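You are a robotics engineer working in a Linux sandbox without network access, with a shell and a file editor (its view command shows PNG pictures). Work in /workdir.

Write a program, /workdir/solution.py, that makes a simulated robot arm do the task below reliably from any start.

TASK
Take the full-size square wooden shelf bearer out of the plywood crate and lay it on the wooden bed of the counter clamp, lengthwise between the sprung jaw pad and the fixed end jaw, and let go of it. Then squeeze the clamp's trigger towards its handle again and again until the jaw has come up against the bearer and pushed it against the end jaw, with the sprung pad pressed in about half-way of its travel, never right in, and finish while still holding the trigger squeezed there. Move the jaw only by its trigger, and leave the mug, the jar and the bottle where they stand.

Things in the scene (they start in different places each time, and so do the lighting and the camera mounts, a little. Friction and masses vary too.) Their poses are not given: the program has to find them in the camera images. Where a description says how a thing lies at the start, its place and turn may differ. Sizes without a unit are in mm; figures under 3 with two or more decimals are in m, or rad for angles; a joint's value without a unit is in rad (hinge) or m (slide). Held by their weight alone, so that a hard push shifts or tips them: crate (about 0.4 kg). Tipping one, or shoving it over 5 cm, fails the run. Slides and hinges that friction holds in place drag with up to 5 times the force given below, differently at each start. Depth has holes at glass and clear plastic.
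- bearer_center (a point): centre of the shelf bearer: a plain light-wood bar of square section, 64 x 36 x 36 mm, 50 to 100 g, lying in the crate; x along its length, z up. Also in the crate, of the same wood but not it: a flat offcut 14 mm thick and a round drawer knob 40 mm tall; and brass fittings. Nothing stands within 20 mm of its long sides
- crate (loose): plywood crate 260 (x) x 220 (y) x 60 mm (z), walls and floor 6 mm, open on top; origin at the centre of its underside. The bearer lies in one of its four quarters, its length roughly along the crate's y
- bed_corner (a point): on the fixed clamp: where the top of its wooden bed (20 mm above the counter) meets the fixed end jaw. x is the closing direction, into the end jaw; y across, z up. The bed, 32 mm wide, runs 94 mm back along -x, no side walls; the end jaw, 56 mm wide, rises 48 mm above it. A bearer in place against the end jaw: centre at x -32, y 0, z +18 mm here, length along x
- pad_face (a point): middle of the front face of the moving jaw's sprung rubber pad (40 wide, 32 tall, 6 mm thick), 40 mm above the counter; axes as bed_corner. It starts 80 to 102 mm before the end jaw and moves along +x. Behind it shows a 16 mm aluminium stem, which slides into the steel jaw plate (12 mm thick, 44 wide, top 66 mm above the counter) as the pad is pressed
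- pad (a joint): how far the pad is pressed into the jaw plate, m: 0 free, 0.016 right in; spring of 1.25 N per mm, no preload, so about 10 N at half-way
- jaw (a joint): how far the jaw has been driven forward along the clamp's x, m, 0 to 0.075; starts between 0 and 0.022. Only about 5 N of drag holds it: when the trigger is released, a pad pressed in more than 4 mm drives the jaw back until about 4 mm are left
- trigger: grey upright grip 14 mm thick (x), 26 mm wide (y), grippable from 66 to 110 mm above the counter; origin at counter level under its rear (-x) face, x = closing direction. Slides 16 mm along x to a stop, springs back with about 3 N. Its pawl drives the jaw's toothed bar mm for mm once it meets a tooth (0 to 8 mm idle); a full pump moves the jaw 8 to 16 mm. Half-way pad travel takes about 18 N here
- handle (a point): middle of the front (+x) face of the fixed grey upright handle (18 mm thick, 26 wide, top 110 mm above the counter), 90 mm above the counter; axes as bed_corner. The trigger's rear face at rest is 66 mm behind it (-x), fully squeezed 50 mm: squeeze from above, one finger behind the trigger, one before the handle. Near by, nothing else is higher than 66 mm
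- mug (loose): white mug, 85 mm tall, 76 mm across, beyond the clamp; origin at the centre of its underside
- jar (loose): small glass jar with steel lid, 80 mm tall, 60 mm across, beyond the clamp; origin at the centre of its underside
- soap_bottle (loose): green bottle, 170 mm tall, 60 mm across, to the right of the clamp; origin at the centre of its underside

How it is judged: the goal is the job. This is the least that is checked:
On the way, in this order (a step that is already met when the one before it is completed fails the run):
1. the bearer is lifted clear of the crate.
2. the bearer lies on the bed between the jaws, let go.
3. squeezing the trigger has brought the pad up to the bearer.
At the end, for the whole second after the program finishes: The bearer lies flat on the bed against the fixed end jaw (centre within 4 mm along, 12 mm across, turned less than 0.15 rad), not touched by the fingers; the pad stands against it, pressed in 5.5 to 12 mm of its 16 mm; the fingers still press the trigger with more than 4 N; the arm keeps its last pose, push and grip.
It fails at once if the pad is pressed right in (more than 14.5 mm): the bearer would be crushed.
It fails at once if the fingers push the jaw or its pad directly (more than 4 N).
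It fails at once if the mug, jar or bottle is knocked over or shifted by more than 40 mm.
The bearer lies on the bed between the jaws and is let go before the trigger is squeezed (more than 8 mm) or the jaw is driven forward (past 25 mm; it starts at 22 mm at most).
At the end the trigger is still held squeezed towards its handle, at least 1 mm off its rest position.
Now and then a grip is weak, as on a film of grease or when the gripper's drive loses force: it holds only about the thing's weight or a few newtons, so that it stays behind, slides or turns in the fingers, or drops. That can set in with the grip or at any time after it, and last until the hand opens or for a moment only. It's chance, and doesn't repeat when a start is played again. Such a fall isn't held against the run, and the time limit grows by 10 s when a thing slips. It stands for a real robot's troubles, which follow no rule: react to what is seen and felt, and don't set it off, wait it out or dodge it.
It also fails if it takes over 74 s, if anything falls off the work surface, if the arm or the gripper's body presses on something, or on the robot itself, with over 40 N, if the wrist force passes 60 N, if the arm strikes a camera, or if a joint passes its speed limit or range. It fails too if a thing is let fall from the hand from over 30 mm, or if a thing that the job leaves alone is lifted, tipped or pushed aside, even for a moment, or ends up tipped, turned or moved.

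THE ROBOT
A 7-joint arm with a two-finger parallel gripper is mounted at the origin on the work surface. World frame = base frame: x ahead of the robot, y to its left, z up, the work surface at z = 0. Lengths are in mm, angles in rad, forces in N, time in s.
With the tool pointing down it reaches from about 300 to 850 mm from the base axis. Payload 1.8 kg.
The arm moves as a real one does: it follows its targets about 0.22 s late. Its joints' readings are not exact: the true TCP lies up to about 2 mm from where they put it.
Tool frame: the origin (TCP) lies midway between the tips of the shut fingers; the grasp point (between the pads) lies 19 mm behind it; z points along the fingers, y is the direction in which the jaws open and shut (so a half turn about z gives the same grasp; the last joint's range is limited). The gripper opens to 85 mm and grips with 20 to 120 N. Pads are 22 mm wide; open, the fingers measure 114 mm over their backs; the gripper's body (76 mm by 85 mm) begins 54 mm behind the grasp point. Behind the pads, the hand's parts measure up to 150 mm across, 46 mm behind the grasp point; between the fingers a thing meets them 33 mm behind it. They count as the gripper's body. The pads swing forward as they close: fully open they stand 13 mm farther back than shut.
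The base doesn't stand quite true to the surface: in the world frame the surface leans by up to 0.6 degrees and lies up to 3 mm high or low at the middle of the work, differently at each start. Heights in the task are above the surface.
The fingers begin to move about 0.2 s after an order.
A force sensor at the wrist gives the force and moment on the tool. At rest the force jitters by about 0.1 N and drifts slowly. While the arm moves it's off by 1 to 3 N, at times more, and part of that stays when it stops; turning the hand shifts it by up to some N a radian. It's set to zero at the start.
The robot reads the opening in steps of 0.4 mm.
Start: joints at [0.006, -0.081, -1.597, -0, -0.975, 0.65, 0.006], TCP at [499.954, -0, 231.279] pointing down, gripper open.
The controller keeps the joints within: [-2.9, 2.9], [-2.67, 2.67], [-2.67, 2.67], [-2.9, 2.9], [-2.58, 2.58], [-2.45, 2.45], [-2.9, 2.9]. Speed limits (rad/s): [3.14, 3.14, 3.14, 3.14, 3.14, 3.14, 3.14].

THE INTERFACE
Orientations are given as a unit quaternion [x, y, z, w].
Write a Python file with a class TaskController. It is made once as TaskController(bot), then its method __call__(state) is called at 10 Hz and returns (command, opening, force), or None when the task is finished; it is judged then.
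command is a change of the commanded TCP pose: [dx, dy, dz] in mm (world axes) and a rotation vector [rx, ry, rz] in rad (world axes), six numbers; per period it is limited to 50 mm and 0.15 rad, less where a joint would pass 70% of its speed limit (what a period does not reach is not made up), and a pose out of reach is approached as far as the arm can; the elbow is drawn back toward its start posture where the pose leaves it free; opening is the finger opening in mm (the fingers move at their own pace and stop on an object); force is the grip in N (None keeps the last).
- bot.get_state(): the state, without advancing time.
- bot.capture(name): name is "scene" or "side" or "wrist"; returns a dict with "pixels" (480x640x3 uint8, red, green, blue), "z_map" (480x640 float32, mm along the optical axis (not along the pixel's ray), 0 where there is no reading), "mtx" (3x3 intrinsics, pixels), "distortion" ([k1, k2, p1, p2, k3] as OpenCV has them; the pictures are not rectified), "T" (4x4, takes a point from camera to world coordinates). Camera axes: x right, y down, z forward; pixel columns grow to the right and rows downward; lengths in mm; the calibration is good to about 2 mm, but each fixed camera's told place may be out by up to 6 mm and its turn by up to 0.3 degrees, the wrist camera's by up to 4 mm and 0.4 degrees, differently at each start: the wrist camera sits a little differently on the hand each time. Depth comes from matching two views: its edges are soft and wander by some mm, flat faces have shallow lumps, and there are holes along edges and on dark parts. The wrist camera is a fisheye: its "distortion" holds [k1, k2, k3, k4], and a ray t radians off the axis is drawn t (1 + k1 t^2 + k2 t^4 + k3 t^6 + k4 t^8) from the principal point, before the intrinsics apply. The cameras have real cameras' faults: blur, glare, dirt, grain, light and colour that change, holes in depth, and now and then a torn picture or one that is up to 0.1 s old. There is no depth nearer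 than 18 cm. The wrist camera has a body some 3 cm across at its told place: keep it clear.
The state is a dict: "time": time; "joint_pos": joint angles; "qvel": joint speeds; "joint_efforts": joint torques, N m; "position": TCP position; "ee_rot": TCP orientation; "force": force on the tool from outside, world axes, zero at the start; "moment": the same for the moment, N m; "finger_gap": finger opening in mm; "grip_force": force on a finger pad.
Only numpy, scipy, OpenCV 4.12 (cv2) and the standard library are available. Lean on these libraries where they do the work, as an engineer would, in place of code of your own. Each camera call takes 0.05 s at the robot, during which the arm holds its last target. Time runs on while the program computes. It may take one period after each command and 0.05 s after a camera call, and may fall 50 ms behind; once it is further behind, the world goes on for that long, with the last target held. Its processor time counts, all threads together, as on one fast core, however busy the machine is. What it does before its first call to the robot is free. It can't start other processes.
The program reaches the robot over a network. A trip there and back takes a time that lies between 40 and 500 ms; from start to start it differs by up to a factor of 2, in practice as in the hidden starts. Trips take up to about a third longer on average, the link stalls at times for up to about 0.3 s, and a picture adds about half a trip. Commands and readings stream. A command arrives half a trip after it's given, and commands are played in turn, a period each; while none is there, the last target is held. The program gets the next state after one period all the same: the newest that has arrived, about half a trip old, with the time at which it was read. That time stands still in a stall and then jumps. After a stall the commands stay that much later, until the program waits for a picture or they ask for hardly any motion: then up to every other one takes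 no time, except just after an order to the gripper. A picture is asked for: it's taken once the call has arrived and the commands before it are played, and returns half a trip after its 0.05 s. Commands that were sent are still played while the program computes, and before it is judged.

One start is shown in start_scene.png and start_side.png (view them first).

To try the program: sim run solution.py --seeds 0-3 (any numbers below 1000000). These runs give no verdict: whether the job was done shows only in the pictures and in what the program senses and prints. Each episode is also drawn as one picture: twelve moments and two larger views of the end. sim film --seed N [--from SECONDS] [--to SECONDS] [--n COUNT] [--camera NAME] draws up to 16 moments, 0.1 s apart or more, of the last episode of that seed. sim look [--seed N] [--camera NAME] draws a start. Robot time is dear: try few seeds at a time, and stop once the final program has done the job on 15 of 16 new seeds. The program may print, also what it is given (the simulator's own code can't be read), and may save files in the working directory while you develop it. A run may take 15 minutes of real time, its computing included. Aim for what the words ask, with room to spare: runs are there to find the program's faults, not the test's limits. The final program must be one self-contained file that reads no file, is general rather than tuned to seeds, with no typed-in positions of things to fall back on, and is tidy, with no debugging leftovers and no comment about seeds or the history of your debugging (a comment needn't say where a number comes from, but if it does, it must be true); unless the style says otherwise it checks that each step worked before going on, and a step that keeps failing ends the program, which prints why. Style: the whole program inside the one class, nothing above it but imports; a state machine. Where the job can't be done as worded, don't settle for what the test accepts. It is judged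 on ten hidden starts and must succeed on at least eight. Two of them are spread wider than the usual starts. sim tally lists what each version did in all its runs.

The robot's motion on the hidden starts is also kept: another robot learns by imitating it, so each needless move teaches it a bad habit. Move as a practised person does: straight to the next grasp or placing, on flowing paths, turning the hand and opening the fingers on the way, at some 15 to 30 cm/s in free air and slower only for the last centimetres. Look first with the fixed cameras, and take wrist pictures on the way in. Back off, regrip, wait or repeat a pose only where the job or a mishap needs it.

View /workdir/start_scene.png

View /workdir/start_side.png

```bash
cd /workdir; ls -la; sim --help; sim run --help; sim film --help; sim look --help; nproc; python3 -V; python3 -c "import matplotlib"
```

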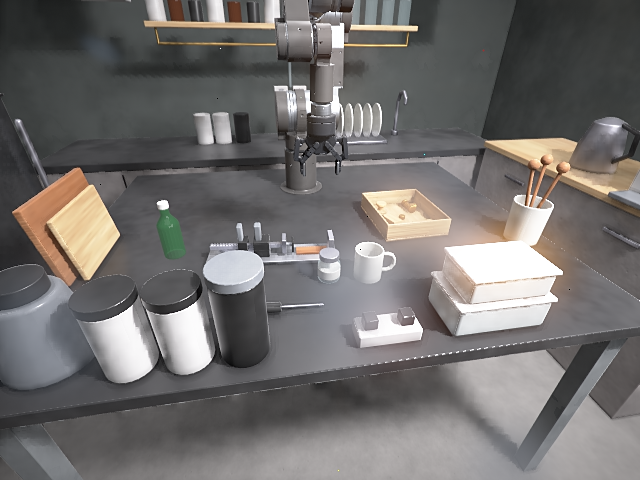

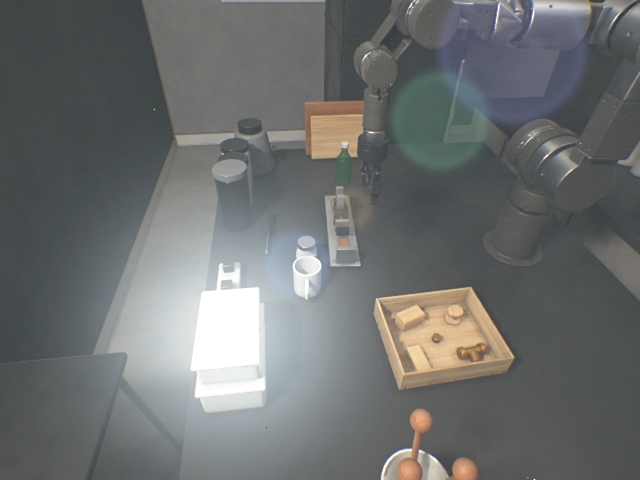

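```text
total 692
drwxr-xr-x  3 agent agent   4096 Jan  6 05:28 .
drwxr-xr-x 23 root  root    4096 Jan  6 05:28 ..
drwxr-xr-x  2 agent agent   4096 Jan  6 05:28 pics
-rw-r--r--  1 agent agent 336274 Jan  1  1970 start_scene.png
-rw-r--r--  1 agent agent 353032 Jan  1  1970 start_side.png
usage: sim [-h] {run,look,film,tally} ...

positional arguments:
  {run,look,film,tally}

options:
  -h, --help            show this help message and exit
usage: sim run [-h] [--seeds SEEDS] [--film] program

positional arguments:
  program

options:
  -h, --help     show this help message and exit
  --seeds SEEDS
  --film
usage: sim film [-h] [--seed SEED] [--from START] [--to STOP] [--n N]
                [--camera CAMERA]

options:
  -h, --help       show this help message and exit
  --seed SEED
  --from START
  --to STOP
  --n N
  --camera CAMERA
usage: sim look [-h] [--seed SEED] [--camera CAMERA]

options:
  -h, --help       show this help message and exit
  --seed SEED
  --camera CAMERA
4
Python 3.13.15
Traceback (most recent call last):
  File "<string>", line 1, in <module>
    import matplotlib
ModuleNotFoundError: No module named 'matplotlib'
```

```bash
cd /workdir; mkdir -p d; cat > grab.py <<'E'
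import numpy as np, pickle, time, os
class TaskController:
    def __init__(s, bot):
        s.bot=bot; s.n=0
    def __call__(s, st):
        out={'st':st}
        for c in ('scene','side','wrist'):
            out[c]=s.bot.capture(c); print(c, s.bot.get_state()['time'])
        k=0
        while os.path.exists(f'd/g{k}.pkl'): k+=1
        pickle.dump(out,open(f'd/g{k}.pkl','wb'))
        print(k, st)
        if k==0:
          for c in ('scene','side','wrist'): print({a:b for a,b in out[c].items() if a not in('pixels','z_map')})
        return None
E
time sim run grab.py --seeds 0-3; ls d pics
```

```text
seed 0: ran (1.9 s)
  peaks (forces smoothed over 0.04 s; joint_speed as a share of its limit): {'wrist_N': 0.12, 'joint_speed': 0.0}
  printed:
    scene 0.1417
    side 0.375
    wrist 0.5583
    2 {'time': 0.0, 'joint_pos': array([ 6.18935032e-03, -7.55772433e-02, -1.59725929e+00,  1.34076130e-03,
           -9.77449039e-01,  6.50478245e-01,  6.20799565e-03]), 'qvel': array([-0.00237101, -0.00138138, -0.00182502,  0.0007229 ,  0.00096611,
            0.00603397,  0.00038249]), 'joint_efforts': array([-1.93248018e-01, -3.40613881e+01,  4.68973053e+01, -1.76580279e+00,
            2.24148331e+00,  2.58937130e-03,  6.41166248e-03]), 'position': array([498.45710471,   0.57214073, 228.19775183]), 'ee_rot': array([ 9.99991742e-01,  2.62730882e-05, -4.01239807e-03, -6.44575909e-04]), 'force': array([0., 0., 0.]), 'moment': array([-0.0034646 , -0.00224103, -0.00521131]), 'grip_force': 0.0, 'finger_gap': 85.536}
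seed 1: ran (1.71 s)
  peaks (forces smoothed over 0.04 s; joint_speed as a share of its limit): {'wrist_N': 0.86, 'joint_speed': 0.01}
  printed:
    scene 0.1083
    side 0.2417
    wrist 0.3833
    3 {'time': 0.0, 'joint_pos': array([ 6.18571470e-03, -7.58261716e-02, -1.60904825e+00,  1.29864892e-03,
           -9.77341498e-01,  6.50472672e-01,  6.19844788e-03]), 'qvel': array([-0.00359261,  0.01985112, -0.02910641,  0.00738257, -0.00945732,
            0.00997737,  0.0013787 ]), 'joint_efforts': array([-7.74632290e-02, -3.33484958e+01,  3.69888308e+01, -1.72314922e+00,
            2.19177869e+00,  6.27472524e-03,  6.30694268e-03]), 'position': array([493.6289373 ,   0.52201613, 222.19443233]), 'ee_rot': array([ 9.99952533e-01,  2.43327913e-05, -9.72546956e-03, -5.88389073e-04]), 'force': array([0., 0., 0.]), 'moment': array([ 0.00514258, -0.01176598,  0.00348108]), 'grip_force': 0.0, 'finger_gap': 85.536}
seed 2: ran (1.77 s)
  peaks (forces smoothed over 0.04 s; joint_speed as a share of its limit): {'wrist_N': 0.91, 'joint_speed': 0.01}
  printed:
    scene 0.125
    side 0.2833
    wrist 0.4417
    1 {'time': 0.0, 'joint_pos': array([ 6.22781636e-03, -7.57418128e-02, -1.60903284e+00,  1.33542617e-03,
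           -9.77298246e-01,  6.50392521e-01,  6.20143383e-03]), 'qvel': array([ 0.00118189,  0.02113647, -0.03041157,  0.00281749, -0.00996414,
            0.00834214,  0.00036519]), 'joint_efforts': array([-2.17770965e-01, -3.38628504e+01,  3.69366577e+01, -1.77472421e+00,
            2.13188680e+00,  4.02335055e-02, -1.10800663e-03]), 'position': array([493.67234149,   0.5591707 , 222.16267462]), 'ee_rot': array([ 9.99952785e-01,  4.46949564e-05, -9.69837602e-03, -6.06709734e-04]), 'force': array([0., 0., 0.]), 'moment': array([ 0.00129514,  0.00675683, -0.00368002]), 'grip_force': 0.0, 'finger_gap': 85.536}
seed 3: ran (1.86 s)
  peaks (forces smoothed over 0.04 s; joint_speed as a share of its limit): {'wrist_N': 0.84, 'joint_speed': 0.01}
  printed:
    scene 0.1417
    side 0.3333
    wrist 0.5167
    0 {'time': 0.0, 'joint_pos': array([ 6.16591128e-03, -7.56745482e-02, -1.60902592e+00,  1.31969264e-03,
           -9.77250084e-01,  6.50320260e-01,  6.20305382e-03]), 'qvel': array([-5.03684431e-04,  2.20193159e-02, -3.32910439e-02,  3.18930430e-03,
           -1.07139779e-02,  4.83278448e-03,  5.42011191e-05]), 'joint_efforts': array([ 1.23271063e-02, -3.42750357e+01,  3.69005654e+01, -1.75789724e+00,
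            2.08833104e+00,  7.24748108e-02,  7.73040187e-03]), 'position': array([493.71355487,   0.52197329, 222.13629346]), 'ee_rot': array([ 9.99953081e-01,  1.25031692e-05, -9.66827157e-03, -5.99332793e-04]), 'force': array([0., 0., 0.]), 'moment': array([-0.00342261, -0.00475804, -0.00727588]), 'grip_force': 0.0, 'finger_gap': 85.536}
    {'mtx': array([[328.8,   0. , 319.5],
           [  0. , 328.8, 239.5],
           [  0. ,   0. ,   1. ]]), 'distortion': array([-0.0076,  0.0103,  0.    ,  0.    ,  0.    ]), 'T': array([[ 1.65995524e-01,  5.21315815e-01, -8.37063502e-01,
             1.36490859e+03],
           [ 9.86124420e-01, -8.94991679e-02,  1.39816045e-01,
            -1.51225241e+02],
           [-2.02817131e-03, -8.48657598e-01, -5.28938718e-01,
             5.50254022e+02],
           [ 0.00000000e+00,  0.00000000e+00,  0.00000000e+00,
             1.00000000e+00]])}
    {'mtx': array([[391.65,   0.  , 327.07],
           [  0.  , 391.16, 241.83],
           [  0.  ,   0.  ,   1.  ]]), 'distortion': array([-0.05285,  0.06207,  0.00023,  0.00036, -0.02104]), 'T': array([[-9.90185500e-01,  8.57762864e-02, -1.10340851e-01,
             7.06787411e+02],
           [ 1.39726535e-01,  5.90469896e-01, -7.94872189e-01,
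             8.89237692e+02],
           [-3.02823377e-03, -8.02488461e-01, -5.96659953e-01,
             7.83438117e+02],
           [ 0.00000000e+00,  0.00000000e+00,  0.00000000e+00,
             1.00000000e+00]])}
    {'mtx': array([[419.3,   0. , 319.5],
           [  0. , 419. , 239.5],
           [  0. ,   0. ,   1. ]]), 'distortion': array([-0.012,  0.   ,  0.   ,  0.   ]), 'T': array([[-1.01252086e-03, -9.46371722e-01, -3.23078223e-01,
             5.73630056e+02],
           [-9.99999354e-01,  7.91172114e-04,  8.16450230e-04,
             1.07723588e+01],
           [-5.17054930e-04,  3.23078841e-01, -9.46371912e-01,
             3.62324047e+02],
           [ 0.00000000e+00,  0.00000000e+00,  0.00000000e+00,
             1.00000000e+00]])}
4 run
d:
g0.pkl
g1.pkl
g2.pkl
g3.pkl

pics:

real	0m5.545s
user	0m0.029s
sys	0m0.000s
```

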